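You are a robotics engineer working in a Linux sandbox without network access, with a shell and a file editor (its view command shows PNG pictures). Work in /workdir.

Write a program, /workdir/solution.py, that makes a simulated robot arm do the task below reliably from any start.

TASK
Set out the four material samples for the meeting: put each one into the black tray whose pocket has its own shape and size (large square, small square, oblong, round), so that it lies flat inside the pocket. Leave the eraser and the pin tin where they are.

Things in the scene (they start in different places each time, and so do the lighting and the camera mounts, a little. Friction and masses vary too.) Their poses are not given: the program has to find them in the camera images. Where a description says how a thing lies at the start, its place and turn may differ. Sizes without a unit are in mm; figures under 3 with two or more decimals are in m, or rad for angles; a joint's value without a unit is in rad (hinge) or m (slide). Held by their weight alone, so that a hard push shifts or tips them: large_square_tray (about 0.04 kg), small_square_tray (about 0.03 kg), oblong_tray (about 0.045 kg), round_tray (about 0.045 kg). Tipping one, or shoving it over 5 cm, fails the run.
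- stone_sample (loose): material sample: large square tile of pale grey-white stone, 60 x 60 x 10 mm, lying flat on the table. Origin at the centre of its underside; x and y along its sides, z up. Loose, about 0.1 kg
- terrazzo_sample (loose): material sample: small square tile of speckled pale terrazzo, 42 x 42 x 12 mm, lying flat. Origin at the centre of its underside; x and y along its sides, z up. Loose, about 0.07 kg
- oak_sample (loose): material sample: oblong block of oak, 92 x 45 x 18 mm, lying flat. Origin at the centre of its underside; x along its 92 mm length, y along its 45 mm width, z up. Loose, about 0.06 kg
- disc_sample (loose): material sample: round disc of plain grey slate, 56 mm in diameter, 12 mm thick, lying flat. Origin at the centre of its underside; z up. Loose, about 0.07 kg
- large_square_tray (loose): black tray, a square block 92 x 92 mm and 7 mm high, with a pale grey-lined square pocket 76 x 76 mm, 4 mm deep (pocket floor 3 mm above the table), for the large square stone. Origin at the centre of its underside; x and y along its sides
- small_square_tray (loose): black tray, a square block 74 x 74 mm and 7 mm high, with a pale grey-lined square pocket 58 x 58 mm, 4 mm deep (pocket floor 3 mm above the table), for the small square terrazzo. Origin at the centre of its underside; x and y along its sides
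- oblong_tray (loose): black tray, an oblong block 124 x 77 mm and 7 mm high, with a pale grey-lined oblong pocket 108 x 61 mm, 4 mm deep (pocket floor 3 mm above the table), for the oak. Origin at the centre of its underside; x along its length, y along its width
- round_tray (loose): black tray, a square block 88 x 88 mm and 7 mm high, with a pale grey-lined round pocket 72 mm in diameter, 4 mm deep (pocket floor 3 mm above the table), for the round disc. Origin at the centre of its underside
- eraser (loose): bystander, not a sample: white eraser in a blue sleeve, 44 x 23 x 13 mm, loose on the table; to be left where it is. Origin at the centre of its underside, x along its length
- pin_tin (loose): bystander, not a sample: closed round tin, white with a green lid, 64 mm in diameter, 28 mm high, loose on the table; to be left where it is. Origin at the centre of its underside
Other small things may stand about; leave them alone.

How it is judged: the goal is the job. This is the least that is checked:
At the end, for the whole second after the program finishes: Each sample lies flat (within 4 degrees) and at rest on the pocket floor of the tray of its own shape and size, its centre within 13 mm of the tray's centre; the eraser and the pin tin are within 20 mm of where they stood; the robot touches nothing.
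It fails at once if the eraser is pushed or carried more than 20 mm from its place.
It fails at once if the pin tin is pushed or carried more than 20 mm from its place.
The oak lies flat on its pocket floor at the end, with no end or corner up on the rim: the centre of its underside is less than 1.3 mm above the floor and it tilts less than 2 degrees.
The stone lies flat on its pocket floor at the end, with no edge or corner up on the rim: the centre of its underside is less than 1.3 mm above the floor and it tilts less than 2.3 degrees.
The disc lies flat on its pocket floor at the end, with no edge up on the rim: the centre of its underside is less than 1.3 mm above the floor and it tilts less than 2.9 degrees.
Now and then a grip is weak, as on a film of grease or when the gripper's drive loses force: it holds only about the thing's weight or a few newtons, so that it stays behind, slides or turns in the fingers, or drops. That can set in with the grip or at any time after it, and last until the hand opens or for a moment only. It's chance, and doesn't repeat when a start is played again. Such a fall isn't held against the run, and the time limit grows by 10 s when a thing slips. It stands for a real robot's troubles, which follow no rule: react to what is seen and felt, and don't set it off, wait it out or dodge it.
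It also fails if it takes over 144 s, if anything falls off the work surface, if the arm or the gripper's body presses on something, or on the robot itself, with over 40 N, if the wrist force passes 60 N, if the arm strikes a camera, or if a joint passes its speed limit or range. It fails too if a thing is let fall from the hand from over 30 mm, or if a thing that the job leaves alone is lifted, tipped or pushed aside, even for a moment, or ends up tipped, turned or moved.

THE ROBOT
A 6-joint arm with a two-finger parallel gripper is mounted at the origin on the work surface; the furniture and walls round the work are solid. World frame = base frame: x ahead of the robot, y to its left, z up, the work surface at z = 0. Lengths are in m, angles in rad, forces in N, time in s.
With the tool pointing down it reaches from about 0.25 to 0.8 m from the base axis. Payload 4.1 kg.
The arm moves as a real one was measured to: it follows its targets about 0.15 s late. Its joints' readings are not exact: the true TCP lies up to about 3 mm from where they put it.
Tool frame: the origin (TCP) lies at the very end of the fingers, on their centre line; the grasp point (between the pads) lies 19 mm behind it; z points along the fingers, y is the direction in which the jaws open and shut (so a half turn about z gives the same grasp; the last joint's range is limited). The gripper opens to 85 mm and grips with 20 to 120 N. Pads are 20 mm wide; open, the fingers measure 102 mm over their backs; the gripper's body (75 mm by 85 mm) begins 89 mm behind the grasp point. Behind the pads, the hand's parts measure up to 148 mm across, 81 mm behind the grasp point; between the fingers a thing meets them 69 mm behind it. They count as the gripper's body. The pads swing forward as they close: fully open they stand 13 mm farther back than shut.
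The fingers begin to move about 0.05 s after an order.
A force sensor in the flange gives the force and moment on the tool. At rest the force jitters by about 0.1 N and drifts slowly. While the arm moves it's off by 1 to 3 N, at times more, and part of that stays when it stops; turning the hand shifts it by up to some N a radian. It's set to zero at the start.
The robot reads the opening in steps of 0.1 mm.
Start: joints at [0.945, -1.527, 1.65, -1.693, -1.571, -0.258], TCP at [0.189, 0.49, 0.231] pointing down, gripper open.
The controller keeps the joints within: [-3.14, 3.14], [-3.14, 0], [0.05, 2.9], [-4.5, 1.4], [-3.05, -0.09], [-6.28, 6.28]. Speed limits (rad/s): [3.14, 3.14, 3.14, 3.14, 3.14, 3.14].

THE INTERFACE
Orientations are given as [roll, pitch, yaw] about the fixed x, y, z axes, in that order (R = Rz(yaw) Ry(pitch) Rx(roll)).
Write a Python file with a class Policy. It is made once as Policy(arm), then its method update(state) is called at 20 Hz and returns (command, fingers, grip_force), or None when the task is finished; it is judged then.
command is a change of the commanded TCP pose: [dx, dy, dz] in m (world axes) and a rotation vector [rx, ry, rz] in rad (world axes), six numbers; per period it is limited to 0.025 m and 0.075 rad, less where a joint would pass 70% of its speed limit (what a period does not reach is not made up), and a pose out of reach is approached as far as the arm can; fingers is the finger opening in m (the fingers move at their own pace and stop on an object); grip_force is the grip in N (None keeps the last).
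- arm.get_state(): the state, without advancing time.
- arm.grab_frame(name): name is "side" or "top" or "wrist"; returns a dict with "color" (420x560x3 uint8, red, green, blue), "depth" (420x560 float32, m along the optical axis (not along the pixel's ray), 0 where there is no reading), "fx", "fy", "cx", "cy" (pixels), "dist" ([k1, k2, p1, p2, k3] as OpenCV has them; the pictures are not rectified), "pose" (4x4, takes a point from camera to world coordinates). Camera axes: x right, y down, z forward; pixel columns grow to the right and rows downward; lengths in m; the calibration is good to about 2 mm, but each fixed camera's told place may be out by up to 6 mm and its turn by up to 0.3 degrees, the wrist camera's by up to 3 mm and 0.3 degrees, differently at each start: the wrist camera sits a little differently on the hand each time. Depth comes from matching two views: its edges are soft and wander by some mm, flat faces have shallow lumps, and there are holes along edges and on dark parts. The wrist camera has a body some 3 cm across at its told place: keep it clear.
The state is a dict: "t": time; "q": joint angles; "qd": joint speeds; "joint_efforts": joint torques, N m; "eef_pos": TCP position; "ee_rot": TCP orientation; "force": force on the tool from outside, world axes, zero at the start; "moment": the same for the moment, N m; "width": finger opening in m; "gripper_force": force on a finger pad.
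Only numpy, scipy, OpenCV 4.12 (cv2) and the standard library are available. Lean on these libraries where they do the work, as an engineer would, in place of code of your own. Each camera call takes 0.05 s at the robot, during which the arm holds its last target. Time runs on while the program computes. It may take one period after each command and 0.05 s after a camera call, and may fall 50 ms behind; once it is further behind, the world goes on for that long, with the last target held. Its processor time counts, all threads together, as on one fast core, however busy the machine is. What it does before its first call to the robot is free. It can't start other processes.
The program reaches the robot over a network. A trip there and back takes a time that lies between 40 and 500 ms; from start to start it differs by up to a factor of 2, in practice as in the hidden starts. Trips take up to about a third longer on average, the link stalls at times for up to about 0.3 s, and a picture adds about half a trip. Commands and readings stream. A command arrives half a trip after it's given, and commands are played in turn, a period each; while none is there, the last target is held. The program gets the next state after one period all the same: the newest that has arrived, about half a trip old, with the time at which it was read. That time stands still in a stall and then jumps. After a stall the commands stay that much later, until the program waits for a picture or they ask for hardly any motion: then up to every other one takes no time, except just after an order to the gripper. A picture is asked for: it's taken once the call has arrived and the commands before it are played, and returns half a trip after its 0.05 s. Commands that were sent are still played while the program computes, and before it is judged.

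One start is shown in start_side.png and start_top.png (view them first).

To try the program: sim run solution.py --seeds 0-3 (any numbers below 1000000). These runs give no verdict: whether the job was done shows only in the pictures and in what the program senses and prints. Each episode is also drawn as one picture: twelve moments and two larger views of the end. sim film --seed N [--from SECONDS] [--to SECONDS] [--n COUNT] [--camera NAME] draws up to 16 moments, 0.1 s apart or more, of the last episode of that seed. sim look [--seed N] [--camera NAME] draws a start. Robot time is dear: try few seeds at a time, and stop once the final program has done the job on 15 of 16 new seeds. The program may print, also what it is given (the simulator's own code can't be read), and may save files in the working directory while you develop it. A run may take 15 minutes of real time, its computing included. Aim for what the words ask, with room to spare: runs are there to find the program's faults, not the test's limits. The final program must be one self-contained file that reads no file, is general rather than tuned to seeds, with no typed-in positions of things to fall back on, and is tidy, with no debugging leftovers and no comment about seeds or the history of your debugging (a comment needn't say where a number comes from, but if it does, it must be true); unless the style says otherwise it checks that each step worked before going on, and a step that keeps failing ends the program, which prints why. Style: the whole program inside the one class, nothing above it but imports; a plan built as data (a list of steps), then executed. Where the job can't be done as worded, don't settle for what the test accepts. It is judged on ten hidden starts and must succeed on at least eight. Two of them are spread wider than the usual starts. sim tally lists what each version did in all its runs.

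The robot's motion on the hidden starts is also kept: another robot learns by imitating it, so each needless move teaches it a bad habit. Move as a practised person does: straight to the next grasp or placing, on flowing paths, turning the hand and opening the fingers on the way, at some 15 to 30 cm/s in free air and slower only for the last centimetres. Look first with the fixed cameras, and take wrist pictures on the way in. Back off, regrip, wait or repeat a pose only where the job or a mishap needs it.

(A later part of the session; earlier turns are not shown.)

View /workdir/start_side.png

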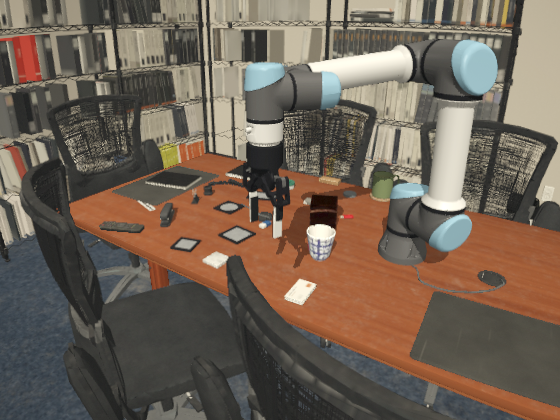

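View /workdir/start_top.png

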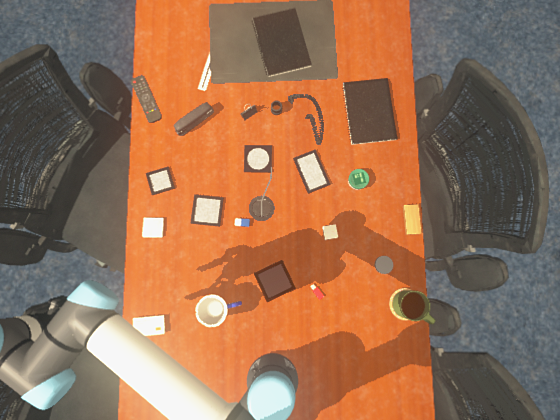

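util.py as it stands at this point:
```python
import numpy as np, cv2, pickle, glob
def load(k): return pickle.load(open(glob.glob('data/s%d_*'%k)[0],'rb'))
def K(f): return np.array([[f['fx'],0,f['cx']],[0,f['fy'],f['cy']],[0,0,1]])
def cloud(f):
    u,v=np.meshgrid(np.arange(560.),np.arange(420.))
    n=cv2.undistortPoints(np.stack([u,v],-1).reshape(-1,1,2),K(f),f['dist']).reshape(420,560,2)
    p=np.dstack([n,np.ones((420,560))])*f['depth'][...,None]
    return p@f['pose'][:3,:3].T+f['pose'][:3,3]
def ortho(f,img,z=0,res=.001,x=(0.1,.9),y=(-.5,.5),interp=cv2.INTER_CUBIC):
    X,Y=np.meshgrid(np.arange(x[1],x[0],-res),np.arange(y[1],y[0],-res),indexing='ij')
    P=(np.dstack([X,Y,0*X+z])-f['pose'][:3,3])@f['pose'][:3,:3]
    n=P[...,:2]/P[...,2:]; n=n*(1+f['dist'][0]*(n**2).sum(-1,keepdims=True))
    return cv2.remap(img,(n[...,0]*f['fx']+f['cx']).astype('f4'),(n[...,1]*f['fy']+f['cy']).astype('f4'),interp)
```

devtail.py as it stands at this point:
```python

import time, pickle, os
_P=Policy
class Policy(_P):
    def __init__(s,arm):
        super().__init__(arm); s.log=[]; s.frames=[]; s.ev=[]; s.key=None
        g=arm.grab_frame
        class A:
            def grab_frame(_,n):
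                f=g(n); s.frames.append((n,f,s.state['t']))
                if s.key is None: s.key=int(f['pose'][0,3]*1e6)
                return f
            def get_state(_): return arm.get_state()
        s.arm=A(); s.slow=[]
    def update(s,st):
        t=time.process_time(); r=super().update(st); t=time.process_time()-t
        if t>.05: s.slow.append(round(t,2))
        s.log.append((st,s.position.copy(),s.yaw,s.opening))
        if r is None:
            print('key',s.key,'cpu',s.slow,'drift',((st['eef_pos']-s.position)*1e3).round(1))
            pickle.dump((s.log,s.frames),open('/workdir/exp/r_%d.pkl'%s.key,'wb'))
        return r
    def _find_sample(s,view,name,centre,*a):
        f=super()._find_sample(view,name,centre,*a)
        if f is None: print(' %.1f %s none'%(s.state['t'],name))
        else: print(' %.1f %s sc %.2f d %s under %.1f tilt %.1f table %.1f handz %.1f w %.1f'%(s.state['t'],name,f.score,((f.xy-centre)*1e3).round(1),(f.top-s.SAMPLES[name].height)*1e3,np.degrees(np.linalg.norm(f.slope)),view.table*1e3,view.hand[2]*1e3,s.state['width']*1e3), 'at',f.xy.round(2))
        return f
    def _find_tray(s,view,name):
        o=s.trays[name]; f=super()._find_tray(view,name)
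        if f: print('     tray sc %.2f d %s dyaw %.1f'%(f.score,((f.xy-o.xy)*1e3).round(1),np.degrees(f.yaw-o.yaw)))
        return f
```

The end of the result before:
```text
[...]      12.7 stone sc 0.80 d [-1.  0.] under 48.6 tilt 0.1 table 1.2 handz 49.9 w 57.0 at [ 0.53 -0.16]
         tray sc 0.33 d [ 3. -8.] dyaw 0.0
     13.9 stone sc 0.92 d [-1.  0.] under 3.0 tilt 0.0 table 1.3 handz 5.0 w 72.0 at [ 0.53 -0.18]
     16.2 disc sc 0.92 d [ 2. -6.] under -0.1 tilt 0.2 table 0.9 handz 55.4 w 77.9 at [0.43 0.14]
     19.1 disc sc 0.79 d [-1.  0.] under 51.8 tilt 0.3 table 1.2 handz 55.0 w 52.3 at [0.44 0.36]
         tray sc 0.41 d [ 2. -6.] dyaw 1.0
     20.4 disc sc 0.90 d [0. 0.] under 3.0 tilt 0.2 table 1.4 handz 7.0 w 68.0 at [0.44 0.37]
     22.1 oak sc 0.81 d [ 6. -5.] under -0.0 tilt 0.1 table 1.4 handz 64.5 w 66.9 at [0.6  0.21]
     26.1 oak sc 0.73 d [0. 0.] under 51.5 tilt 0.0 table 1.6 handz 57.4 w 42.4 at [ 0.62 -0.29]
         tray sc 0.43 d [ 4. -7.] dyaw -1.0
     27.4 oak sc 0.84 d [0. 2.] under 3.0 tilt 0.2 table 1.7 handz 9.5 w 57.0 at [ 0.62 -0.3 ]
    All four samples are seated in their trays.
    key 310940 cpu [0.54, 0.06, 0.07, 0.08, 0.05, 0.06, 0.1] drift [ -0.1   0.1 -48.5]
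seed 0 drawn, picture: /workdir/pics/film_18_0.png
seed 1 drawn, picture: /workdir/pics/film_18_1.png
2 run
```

View /workdir/pics/film_18_0.png

```bash
cd /workdir; cat > a2.py <<'E'
from util import *
import sys
np.set_printoptions(precision=1,suppress=True,linewidth=200)
log,fr=pickle.load(open('exp/r_%s.pkl'%sys.argv[1],'rb'))
im=[f['color'][...,::-1].copy() for n,f,t in fr if n=='wrist']
for i,t in zip(im,[t for n,f,t in fr if n=='wrist']): cv2.putText(i,'%.1f'%t,(5,25),0,.8,(255,255,255),2)
while len(im)%3: im.append(0*im[0])
cv2.imwrite('m.png',np.vstack([np.hstack(im[i:i+3]) for i in range(0,len(im),3)]))
if len(sys.argv)>2:
  for st,p,y,o in log:
    if float(sys.argv[2])<st['t']<float(sys.argv[3]): print('%.2f'%st['t'],p*1e3,st['eef_pos']*1e3,'%.2f %.2f'%(y,st['ee_rot'][2]),'%.0f %.1f %.1f'%(o*1e3,st['width']*1e3,st['gripper_force']),st['force'])
E
python3 a2.py 311164 3 8.2; python3 - <<'E'
import pickle,numpy as np
for k in (311164,310940):
    log,fr=pickle.load(open('/workdir/exp/r_%d.pkl'%k,'rb'))
    print([(round(float(s['t']),1),s['force'].round(0).tolist()) for s,*_ in log if np.linalg.norm(s['force'])>6])
E
```

View /workdir/m.png

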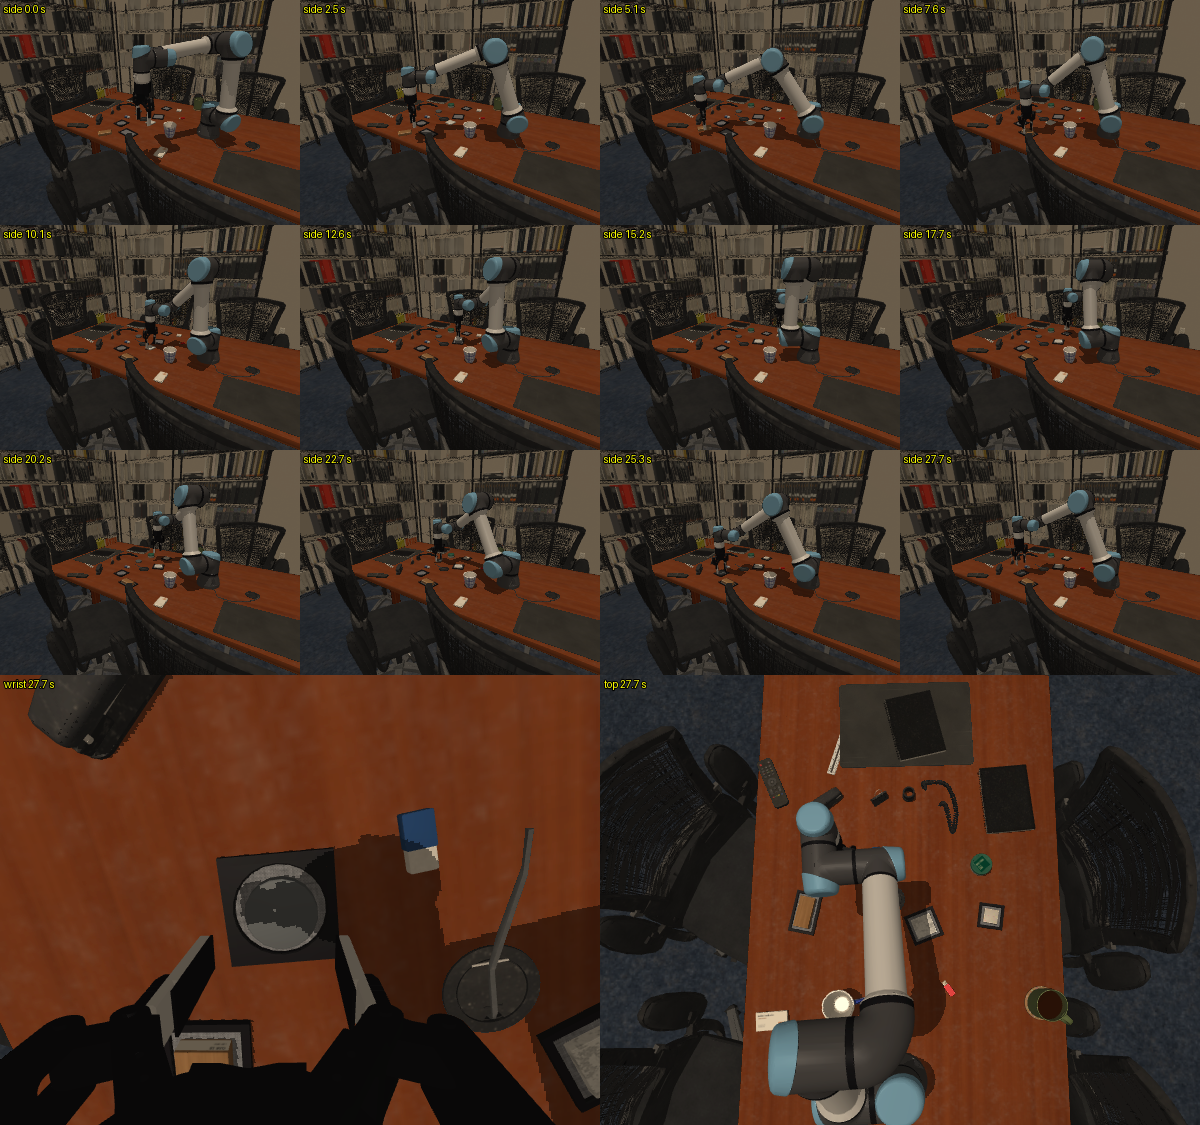

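```text
3.27 [611.7 373.7  42.3] [614.5 373.   51.8] 0.92 0.92 67 66.9 0.0 [ 1.6 -0.3  0.2]
3.31 [610.1 374.   34.7] [614.6 373.   51.6] 0.93 0.92 67 66.9 0.0 [ 1.6 -0.6 -0. ]
3.39 [610. 374.  27.] [614.9 373.   51.3] 0.93 0.92 67 66.9 0.0 [ 1.5 -0.5  0.5]
3.44 [610.  374.   21.1] [614.9 373.   51.3] 0.93 0.92 67 66.9 0.0 [ 1.4 -0.4  0.3]
3.44 [610.  374.   16.7] [614.9 373.   51.3] 0.93 0.92 67 66.9 0.0 [ 1.4 -0.4  0.3]
3.49 [610.  374.   13.3] [615.  373.   51.3] 0.93 0.92 67 66.9 0.0 [ 1.2 -0.4  0.5]
3.59 [610.  374.   10.8] [614.8 373.2  50.7] 0.93 0.92 67 66.9 0.0 [ 1.5 -0.2  1. ]
3.65 [610.  374.    8.9] [613.9 373.3  48.1] 0.93 0.92 67 66.9 0.0 [ 1.6 -0.5  1. ]
3.69 [610.  374.    7.5] [613.  373.6  44.8] 0.93 0.92 67 66.9 0.0 [ 1.7 -0.9  1.1]
3.71 [610.  374.    6.4] [612.6 373.7  43.1] 0.93 0.92 67 66.9 0.0 [ 1.7 -1.1  1. ]
3.76 [610.  374.    5.6] [611.6 373.9  37.2] 0.93 0.93 67 66.9 0.0 [ 1.9 -0.6  0.9]
3.85 [610.  374.    5.6] [610.4 374.   26. ] 0.93 0.93 0 66.9 0.0 [ 1.8 -0.6  0.1]
3.90 [610.  374.    5.6] [610.2 374.   21. ] 0.93 0.93 0 66.9 0.0 [ 1.8 -0.9 -0.9]
3.94 [610.  374.    5.6] [610.  374.   17.5] 0.93 0.93 0 66.9 0.0 [ 1.2 -0.  -0.8]
3.98 [610.  374.    5.6] [610.  374.   15.1] 0.93 0.93 0 66.9 0.0 [ 1.6 -0.6 -0.2]
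4.03 [610.  374.    5.6] [610.  374.   12.3] 0.93 0.93 0 66.9 0.0 [1.5 0.2 0.1]
4.08 [610.  374.    5.6] [609.9 374.    9.8] 0.93 0.93 0 66.9 0.0 [ 1.7 -0.7 -0. ]
4.14 [610.  374.    5.6] [609.9 374.    8. ] 0.93 0.93 0 66.9 0.0 [ 1.5 -1.  -0.1]
4.19 [610.  374.    5.6] [609.9 374.    7. ] 0.93 0.93 0 64.6 0.0 [ 1.6 -0.6 -0. ]
4.26 [610.  374.    5.6] [609.9 374.    6.2] 0.93 0.93 0 54.9 0.0 [ 2.2 -0.7  0.1]
4.28 [610.  374.    5.6] [609.9 374.    6. ] 0.93 0.93 0 51.1 0.0 [ 1.9 -0.5 -0.2]
4.33 [610.  374.    5.6] [610.  374.    5.8] 0.93 0.93 0 43.8 18.5 [-3.8 -3.7 26.9]
4.39 [610. 374.   7.] [610.3 374.1   6.2] 0.93 0.93 0 42.3 39.1 [ 0.6 -1.5  6.6]
4.44 [610.  374.   10.1] [610.3 374.1   6.3] 0.93 0.93 0 42.3 39.1 [ 0.5 -1.5  6. ]
4.48 [610.  374.   15.6] [610.3 374.1   6.3] 0.93 0.93 0 42.3 39.1 [ 0.2 -1.4  6. ]
4.54 [610.  374.   23.4] [610.3 374.1   6.3] 0.93 0.93 0 42.3 39.1 [ 0.1 -1.5  6.1]
4.59 [610.  374.   33.4] [610.3 374.1   6.3] 0.93 0.93 0 42.3 39.1 [ 0.4 -1.4  6. ]
4.62 [609.3 373.5  44. ] [610.3 374.1   6.3] 0.92 0.93 0 42.3 39.1 [ 0.1 -1.8  6. ]
4.66 [606.5 371.6  51.9] [610.3 374.1   6.3] 0.89 0.93 0 42.3 39.1 [ 0.2 -1.5  6.3]
4.75 [601.8 368.5  57.1] [610.3 374.1   6.3] 0.86 0.93 0 42.3 38.7 [ 2.3 -0.7  1.7]
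4.80 [594.9 363.8  59.9] [610.  374.    6.6] 0.81 0.93 0 42.3 38.5 [ 1.5 -0.6 -1.8]
4.85 [587.7 358.9  60.3] [609.8 373.9   8.1] 0.76 0.93 0 42.3 38.5 [ 1.7 -1.1 -2.1]
4.89 [581.2 354.6  60.3] [609.7 373.9  10.7] 0.70 0.93 0 42.3 38.5 [ 1.8 -0.4 -2.1]
4.94 [575.2 350.5  60.3] [609.7 373.9  15.6] 0.65 0.93 0 42.3 38.5 [ 2.  -0.3 -1.8]
5.01 [569.6 346.7  60.3] [609.7 373.8  25.3] 0.59 0.93 0 42.3 38.5 [ 2.5 -0.8 -1.9]
5.05 [564.1 343.1  60.3] [609.4 373.5  32.5] 0.54 0.92 0 42.3 38.5 [ 2.1 -0.5 -1.4]
5.10 [558.9 339.5  60.3] [608.1 372.6  41. ] 0.48 0.91 0 42.3 38.5 [ 1.6  0.2 -1.3]
5.14 [553.7 336.   60.3] [605.8 371.1  47.1] 0.43 0.89 0 42.3 38.5 [ 1.6 -0.6 -2.1]
5.19 [548.5 332.6  60.3] [601.7 368.3  52.8] 0.38 0.86 0 42.3 38.5 [ 2.8 -1.4 -0.1]
5.24 [543.4 329.1  60.3] [596.2 364.5  56.4] 0.32 0.82 0 42.3 38.5 [ 3.3 -1.3  0.1]
5.30 [538.2 325.6  60.3] [589.1 359.7  58.5] 0.27 0.76 0 42.3 38.5 [ 3.8 -1.1 -1. ]
5.35 [532.9 322.   60.3] [582.9 355.6  59.5] 0.21 0.71 0 42.3 38.5 [ 3.5 -1.   0.5]
5.38 [527.5 318.4  60.3] [579.9 353.6  59.7] 0.16 0.68 0 42.3 38.5 [ 3.2 -0.8 -0.6]
5.42 [521.8 314.5  60.3] [575.  350.3  60. ] 0.10 0.64 0 42.3 38.5 [ 3.  -0.9 -1.8]
5.50 [515.7 310.4  60.3] [565.7 344.   60.3] 0.05 0.55 0 42.3 38.5 [ 3.1 -2.4 -0.8]
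5.55 [509.2 306.   60.3] [560.3 340.4  60.3] -0.01 0.50 0 42.3 38.5 [ 4.2 -1.6  0.6]
5.60 [501.7 301.   60.3] [555.  336.9  60.3] -0.06 0.44 0 42.3 38.5 [ 4.2 -2.2 -0.3]
5.64 [493.  295.1  60. ] [550.6 333.9  60.3] -0.11 0.40 0 42.3 38.5 [ 3.9 -2.7 -0.7]
5.69 [485.5 290.1  57.9] [545.4 330.4  60.3] -0.15 0.34 0 42.3 38.5 [ 5.2 -2.8  0.2]
5.75 [480.6 286.8  53.8] [539.3 326.3  60.3] -0.17 0.28 0 42.3 38.5 [ 5.4 -3.8 -0.4]
5.81 [478.4 285.3  48.5] [533.1 322.1  60.3] -0.17 0.21 0 42.3 38.5 [ 5.9 -3.5 -0.4]
5.86 [478.  285.   44.4] [527.5 318.3  60.3] -0.17 0.16 0 42.3 38.5 [ 5.7 -4.4 -0.6]
5.90 [476.1 285.7  41.3] [522.7 315.1  60.3] -0.18 0.11 0 42.3 38.5 [ 5.5 -5.6  0.2]
6.42 [473.6 286.5  36.3] [478.4 285.2  45. ] -0.18 -0.17 0 42.3 38.5 [ 5.3 -6.3 -0.7]
6.47 [472.1 287.   29.8] [478.1 285.1  44.6] -0.20 -0.17 0 42.3 38.5 [ 5.4 -6.  -0.1]
6.53 [472.1 287.   24.3] [478.  285.1  44.5] -0.20 -0.17 0 42.3 38.5 [ 5.5 -6.4 -0.5]
6.55 [472.1 287.   20.2] [478.  285.   44.4] -0.20 -0.17 0 42.3 38.5 [ 5.5 -6.5 -0.3]
6.60 [472.1 287.   17. ] [478.  285.   44.4] -0.20 -0.17 0 42.3 38.5 [ 5.6 -6.4 -0.2]
6.68 [472.1 287.   14.6] [477.8 285.2  44. ] -0.20 -0.17 0 42.3 38.5 [ 6.5 -6.5  0.4]
6.75 [472.1 287.   12.8] [476.5 285.6  41.5] -0.20 -0.18 0 42.3 38.5 [ 5.8 -6.5  0.6]
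6.80 [472.1 287.   11.4] [475.1 286.1  38.2] -0.20 -0.18 0 42.3 38.5 [ 5.2 -6.6 -0.2]
6.83 [472.1 287.   10.3] [474.1 286.4  35.7] -0.20 -0.19 0 42.3 38.5 [ 5.4 -6.7 -0.7]
6.88 [472.1 287.    9.5] [473.2 286.7  32.3] -0.20 -0.19 0 42.3 38.5 [ 5.7 -6.4  0.7]
6.94 [472.1 287.    9.5] [472.7 286.9  27.7] -0.20 -0.20 0 42.3 38.5 [ 5.3 -6.5 -0.1]
6.99 [472.1 287.    9.5] [472.4 286.9  23.9] -0.20 -0.20 0 42.3 38.5 [ 5.7 -6.7 -0.4]
7.04 [472.1 287.    9.5] [472.2 286.9  20.4] -0.20 -0.20 0 42.3 38.5 [ 5.4 -6.8 -0.3]
7.08 [472.1 287.    9.5] [472.1 286.9  17.9] -0.20 -0.20 57 42.3 38.5 [ 5.7 -6.5 -0.6]
7.13 [472.1 287.    9.5] [472.1 287.   15.5] -0.20 -0.20 57 42.3 38.5 [ 5.1 -6.4 -0.1]
7.19 [472.1 287.    9.5] [472.1 287.   13.2] -0.20 -0.20 57 42.3 38.5 [ 5.6 -6.4 -0.2]
7.24 [472.1 287.    9.5] [472.  287.   11.7] -0.20 -0.20 57 42.3 38.5 [ 5.9 -6.3 -1.1]
7.29 [472.1 287.   11.2] [472.  287.   10.7] -0.20 -0.20 57 42.3 38.5 [ 5.3 -6.5 -0.9]
7.73 [472.1 287.   14. ] [472.1 287.    9.5] -0.20 -0.20 57 57.0 0.0 [ 5.8 -6.7  0.3]
7.78 [472.1 287.   19.5] [472.1 287.    9.5] -0.20 -0.20 57 57.0 0.0 [ 5.8 -6.8 -0.2]
7.81 [472.1 287.   27.2] [472.1 287.    9.5] -0.20 -0.20 82 57.0 0.0 [ 5.7 -6.9  0. ]
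7.86 [472.1 287.   37.1] [472.1 287.    9.5] -0.20 -0.20 82 57.0 0.0 [ 5.6 -6.9  0.1]
7.94 [471.9 285.9  46.5] [472.1 287.    9.6] -0.20 -0.20 82 57.0 0.0 [ 5.7 -6.6  0.2]
7.98 [471.3 282.   53.5] [472.1 287.    9.7] -0.20 -0.20 82 57.0 0.0 [ 5.6 -6.9 -0.3]
8.03 [470.1 275.3  58.6] [472.  287.   10.2] -0.20 -0.20 82 57.0 0.0 [ 5.6 -6.8 -0.5]
8.08 [468.3 265.3  61.6] [472.  286.9  12.2] -0.20 -0.20 82 57.0 0.0 [ 5.8 -6.3 -0.9]
8.13 [466.1 252.8  62.5] [471.9 286.9  15.5] -0.20 -0.20 82 60.5 0.0 [ 5.2 -6.9 -1.5]
8.19 [463.7 239.1  62.5] [471.9 286.9  21.8] -0.20 -0.20 82 69.2 0.0 [ 5.3 -6.1 -0.9]
[(4.3, [-4.0, -4.0, 27.0]), (4.4, [1.0, -2.0, 7.0]), (4.4, [1.0, -1.0, 6.0]), (4.5, [0.0, -1.0, 6.0]), (4.5, [0.0, -2.0, 6.0]), (4.6, [0.0, -1.0, 6.0]), (4.6, [0.0, -2.0, 6.0]), (4.7, [0.0, -2.0, 6.0]), (5.8, [5.0, -4.0, -0.0]), (5.8, [6.0, -4.0, -0.0]), (5.9, [6.0, -4.0, -1.0]), (5.9, [5.0, -6.0, 0.0]), (6.4, [5.0, -6.0, -1.0]), (6.5, [5.0, -6.0, -0.0]), (6.5, [5.0, -6.0, -1.0]), (6.5, [6.0, -6.0, -0.0]), (6.6, [6.0, -6.0, -0.0]), (6.7, [6.0, -7.0, 0.0]), (6.8, [6.0, -7.0, 1.0]), (6.8, [5.0, -7.0, -0.0]), (6.8, [5.0, -7.0, -1.0]), (6.9, [6.0, -6.0, 1.0]), (6.9, [5.0, -7.0, -0.0]), (7.0, [6.0, -7.0, -0.0]), (7.0, [5.0, -7.0, -0.0]), (7.1, [6.0, -7.0, -1.0]), (7.1, [5.0, -6.0, -0.0]), (7.2, [6.0, -6.0, -0.0]), (7.2, [6.0, -6.0, -1.0]), (7.3, [5.0, -7.0, -1.0]), (7.7, [6.0, -7.0, 0.0]), (7.8, [6.0, -7.0, -0.0]), (7.8, [6.0, -7.0, 0.0]), (7.9, [6.0, -7.0, 0.0]), (7.9, [6.0, -7.0, 0.0]), (8.0, [6.0, -7.0, -0.0]), (8.0, [6.0, -7.0, -1.0]), (8.1, [6.0, -6.0, -1.0]), (8.1, [5.0, -7.0, -2.0]), (8.2, [5.0, -6.0, -1.0]), (8.2, [5.0, -6.0, -0.0]), (8.3, [6.0, -6.0, -1.0]), (8.3, [5.0, -6.0, 1.0]), (8.4, [5.0, -5.0, 1.0]), (8.4, [5.0, -5.0, 1.0]), (8.5, [5.0, -6.0, 1.0]), (8.5, [5.0, -6.0, -0.0]), (8.6, [6.0, -5.0, -1.0]), (8.6, [6.0, -7.0, -1.0]), (8.7, [6.0, -6.0, -1.0]), (8.7, [7.0, -6.0, 1.0]), (8.8, [6.0, -6.0, -0.0]), (8.8, [5.0, -6.0, -1.0]), (8.9, [5.0, -7.0, -0.0]), (8.9, [4.0, -7.0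, -0.0]), (9.0, [5.0, -7.0, 1.0]), (9.0, [6.0, -7.0, 2.0]), (9.4, [5.0, -6.0, 0.0]), (9.5, [5.0, -7.0, -0.0]), (9.6, [6.0, -6.0, 0.0]), (9.7, [5.0, -7.0, 0.0]), (9.7, [5.0, -7.0, 0.0]), (9.7, [6.0, -6.0, 1.0]), (9.8, [5.0, -6.0, 1.0]), (9.8, [6.0, -6.0, 2.0]), (9.9, [5.0, -7.0, 1.0]), (9.9, [5.0, -6.0, -0.0]), (10.0, [5.0, -6.0, -0.0]), (10.1, [6.0, -5.0, -0.0]), (10.1, [6.0, -6.0, 0.0]), (10.2, [6.0, -6.0, -0.0]), (10.2, [5.0, -6.0, -0.0]), (10.2, [5.0, -6.0, 0.0]), (10.3, [6.0, -7.0, 0.0]), (10.3, [6.0, -6.0, -0.0]), (10.4, [5.0, -6.0, 0.0]), (10.4, [6.0, -6.0, 0.0]), (10.5, [-4.0, -5.0, 24.0]), (10.6, [-3.0, -5.0, 22.0]), (10.6, [-3.0, -5.0, 23.0]), (10.6, [-4.0, -5.0, 23.0]), (10.7, [-4.0, -5.0, 23.0]), (10.8, [-4.0, -5.0, 23.0]), (10.8, [-4.0, -5.0, 23.0]), (10.8, [-4.0, -5.0, 23.0]), (10.9, [-3.0, -5.0, 21.0]), (10.9, [3.0, -6.0, 8.0]), (11.0, [6.0, -6.0, -3.0]), (11.0, [6.0, -7.0, -2.0]), (11.1, [5.0, -7.0, -2.0]), (11.1, [5.0, -7.0, -3.0]), (11.2, [4.0, -6.0, -2.0]), (11.2, [5.0, -5.0, -1.0]), (11.3, [5.0, -5.0, -0.0]), (11.3, [5.0, -4.0, -0.0]), (11.4, [5.0, -5.0, -1.0]), (11.4, [5.0, -5.0, -2.0]), (11.5, [5.0, -5.0, -3.0]), (11.5, [5.0, -5.0, -2.0]), (11.6, [5.0, -4.0, -1.0]), (11.7, [6.0, -4.0, 0.0]), (14.7, [5.0, -4.0, 0.0]), (14.8, [5.0, -3.0, 1.0]), (15.4, [5.0, -4.0, 0.0]), (15.5, [5.0, -3.0, 0.0]), (15.6, [5.0, -4.0, 1.0]), (15.6, [5.0, -4.0, 1.0]), (15.6, [6.0, -3.0, 1.0]), (15.7, [6.0, -4.0, 1.0]), (15.7, [5.0, -3.0, 1.0]), (15.8, [5.0, -3.0, 1.0]), (16.0, [5.0, -4.0, -0.0]), (16.0, [5.0, -4.0, 0.0]), (16.1, [5.0, -4.0, 0.0]), (16.1, [5.0, -4.0, 0.0]), (16.1, [5.0, -4.0, 0.0]), (16.2, [5.0, -4.0, -0.0]), (16.3, [5.0, -4.0, 0.0]), (16.3, [-3.0, 5.0, 36.0]), (16.4, [2.0, -0.0, 16.0]), (16.4, [1.0, 0.0, 17.0]), (16.4, [1.0, 0.0, 17.0]), (16.5, [1.0, 1.0, 18.0]), (16.6, [1.0, 0.0, 18.0]), (16.6, [1.0, 1.0, 18.0]), (16.7, [1.0, 0.0, 18.0]), (16.7, [3.0, -1.0, 13.0]), (16.8, [4.0, -4.0, -1.0]), (16.8, [5.0, -4.0, -2.0]), (16.9, [5.0, -4.0, -2.0]), (16.9,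 [5.0, -4.0, -3.0]), (17.0, [4.0, -4.0, -2.0]), (17.0, [5.0, -4.0, -1.0]), (17.3, [4.0, -5.0, -0.0]), (17.4, [4.0, -6.0, -1.0]), (17.9, [5.0, -6.0, -1.0]), (17.9, [5.0, -6.0, -1.0]), (18.0, [5.0, -6.0, -0.0]), (18.1, [5.0, -6.0, -0.0]), (18.1, [5.0, -6.0, -0.0]), (18.1, [5.0, -7.0, 0.0]), (18.2, [6.0, -7.0, -0.0]), (18.2, [5.0, -7.0, 0.0]), (18.3, [5.0, -6.0, -1.0]), (18.3, [5.0, -7.0, 0.0]), (18.4, [6.0, -6.0, 0.0]), (18.4, [6.0, -6.0, 0.0]), (18.5, [5.0, -7.0, -1.0]), (18.5, [5.0, -7.0, -0.0]), (18.6, [5.0, -6.0, -1.0]), (18.6, [5.0, -6.0, -1.0]), (18.7, [6.0, -7.0, -1.0]), (19.1, [6.0, -7.0, 0.0]), (19.2, [6.0, -7.0, 0.0]), (19.2, [5.0, -7.0, 0.0]), (19.3, [5.0, -7.0, 0.0]), (19.4, [5.0, -6.0, 1.0]), (19.4, [6.0, -7.0, -0.0]), (19.5, [5.0, -7.0, -1.0]), (19.5, [6.0, -7.0, -0.0]), (19.6, [6.0, -7.0, -1.0]), (19.6, [5.0, -6.0, -1.0]), (19.7, [5.0, -6.0, -2.0]), (19.7, [4.0, -7.0, -0.0]), (19.8, [4.0, -7.0, -0.0]), (19.8, [4.0, -8.0, -0.0]), (19.9, [3.0, -8.0, -0.0]), (19.9, [4.0, -8.0, 1.0]), (20.0, [5.0, -8.0, 1.0]), (20.0, [5.0, -7.0, 0.0]), (20.1, [5.0, -7.0, -1.0]), (20.1, [6.0, -8.0, -0.0]), (20.2, [5.0, -7.0, 0.0]), (20.2, [4.0, -7.0, -1.0]), (20.3, [5.0, -8.0, 1.0]), (20.3, [5.0, -7.0, -0.0]), (20.4, [4.0, -7.0, -1.0]), (20.4, [5.0, -6.0, -0.0]), (20.5, [5.0, -7.0, 0.0]), (20.5, [5.0, -7.0, 0.0]), (20.6, [6.0, -7.0, 0.0]), (20.6, [6.0, -8.0, -0.0]), (21.1, [6.0, -7.0, 0.0]), (21.1, [5.0, -6.0, 0.0]), (21.2, [5.0, -7.0, 1.0]), (21.2, [6.0, -7.0, 0.0]), (21.3, [5.0, -6.0, 0.0]), (21.3, [6.0, -7.0, 1.0]), (21.4, [5.0, -7.0, 1.0]), (21.4, [5.0, -7.0, 1.0]), (21.5, [5.0, -6.0, 0.0]), (21.5, [5.0, -6.0, 0.0]), (21.6, [5.0, -6.0, -0.0]), (21.6, [6.0, -6.0, -0.0]), (21.7, [5.0, -6.0, -0.0]), (21.7, [5.0, -7.0, -0.0]), (21.8, [6.0, -6.0, 0.0]), (21.9, [6.0, -7.0, 0.0]), (21.9, [6.0, -7.0, 0.0]), (21.9, [5.0, -7.0, 0.0]), (22.0, [5.0, -6.0, 0.0]), (22.1, [-3.0, -5.0, 25.0]), (22.1, [3.0, -6.0, 11.0]), (22.1, [2.0, -6.0, 12.0]), (22.1, [2.0, -6.0, 11.0]), (22.1, [2.0, -6.0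, 11.0]), (22.1, [2.0, -6.0, 11.0]), (22.3, [2.0, -6.0, 12.0]), (22.4, [2.0, -6.0, 12.0]), (22.4, [2.0, -6.0, 12.0]), (22.5, [2.0, -6.0, 11.0]), (22.6, [6.0, -7.0, 2.0]), (22.6, [5.0, -6.0, -1.0]), (22.6, [5.0, -7.0, -2.0]), (22.7, [6.0, -6.0, -2.0]), (22.8, [5.0, -6.0, -2.0]), (22.8, [5.0, -7.0, -1.0]), (22.8, [6.0, -6.0, -2.0]), (22.8, [6.0, -7.0, -1.0]), (22.9, [5.0, -8.0, -0.0]), (23.0, [5.0, -8.0, 0.0]), (23.0, [5.0, -8.0, 0.0]), (23.1, [5.0, -8.0, 1.0]), (23.1, [5.0, -7.0, 1.0]), (23.2, [4.0, -7.0, -1.0]), (23.2, [5.0, -7.0, -0.0]), (23.3, [5.0, -8.0, -0.0]), (23.3, [5.0, -7.0, -0.0]), (23.4, [5.0, -7.0, -1.0]), (23.4, [5.0, -6.0, -1.0]), (23.5, [5.0, -6.0, -1.0]), (23.6, [6.0, -7.0, -1.0]), (23.6, [6.0, -7.0, -1.0]), (24.1, [5.0, -6.0, -2.0]), (24.1, [5.0, -6.0, -2.0]), (24.3, [6.0, -7.0, -0.0]), (24.4, [6.0, -7.0, -0.0]), (24.4, [6.0, -7.0, -0.0]), (24.4, [6.0, -7.0, -0.0]), (24.5, [6.0, -7.0, 0.0]), (24.6, [6.0, -6.0, 1.0]), (24.6, [6.0, -6.0, 0.0]), (24.7, [5.0, -6.0, 0.0]), (24.7, [4.0, -6.0, -1.0]), (24.8, [5.0, -6.0, -0.0]), (24.8, [5.0, -7.0, -0.0]), (24.8, [6.0, -7.0, -1.0]), (24.9, [5.0, -6.0, -1.0]), (24.9, [6.0, -6.0, -1.0]), (25.0, [6.0, -7.0, -1.0]), (25.1, [6.0, -7.0, -1.0]), (25.5, [5.0, -6.0, 0.0]), (25.5, [5.0, -6.0, 0.0]), (25.6, [6.0, -6.0, 1.0]), (25.6, [5.0, -7.0, 0.0]), (25.7, [5.0, -6.0, -0.0]), (25.8, [6.0, -7.0, 0.0]), (25.8, [6.0, -6.0, -0.0]), (25.8, [6.0, -6.0, -0.0]), (25.8, [6.0, -6.0, -0.0]), (25.8, [6.0, -6.0, -0.0]), (26.0, [5.0, -7.0, 0.0]), (26.1, [5.0, -7.0, 1.0])]
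[(3.9, [-1.0, 2.0, 10.0]), (3.9, [-1.0, 2.0, 13.0]), (4.0, [-1.0, 2.0, 13.0]), (4.0, [-1.0, 2.0, 13.0]), (4.1, [-1.0, 2.0, 13.0]), (4.1, [-1.0, 2.0, 13.0]), (4.2, [-2.0, 1.0, 13.0]), (4.2, [-1.0, 2.0, 11.0]), (11.2, [-9.0, 8.0, 37.0]), (11.2, [-1.0, 4.0, 14.0]), (11.3, [-2.0, 4.0, 15.0]), (11.3, [-2.0, 4.0, 15.0]), (11.3, [-2.0, 4.0, 15.0]), (11.4, [-2.0, 4.0, 15.0]), (11.5, [-2.0, 4.0, 15.0]), (11.5, [1.0, 3.0, 8.0]), (17.2, [-7.0, 0.0, 32.0]), (17.3, [-3.0, 1.0, 19.0]), (17.3, [-4.0, 0.0, 19.0]), (17.4, [-4.0, 0.0, 19.0]), (17.4, [-4.0, 0.0, 19.0]), (17.5, [-4.0, 0.0, 19.0]), (17.5, [-4.0, 0.0, 19.0]), (17.6, [-3.0, 1.0, 17.0]), (23.2, [-7.0, -3.0, 27.0]), (23.3, [-3.0, -1.0, 8.0]), (23.4, [-3.0, -1.0, 9.0]), (23.4, [-4.0, -1.0, 9.0]), (23.5, [-4.0, -1.0, 8.0]), (23.5, [-4.0, -1.0, 9.0]), (23.6, [-2.0, -1.0, 6.0])]
```

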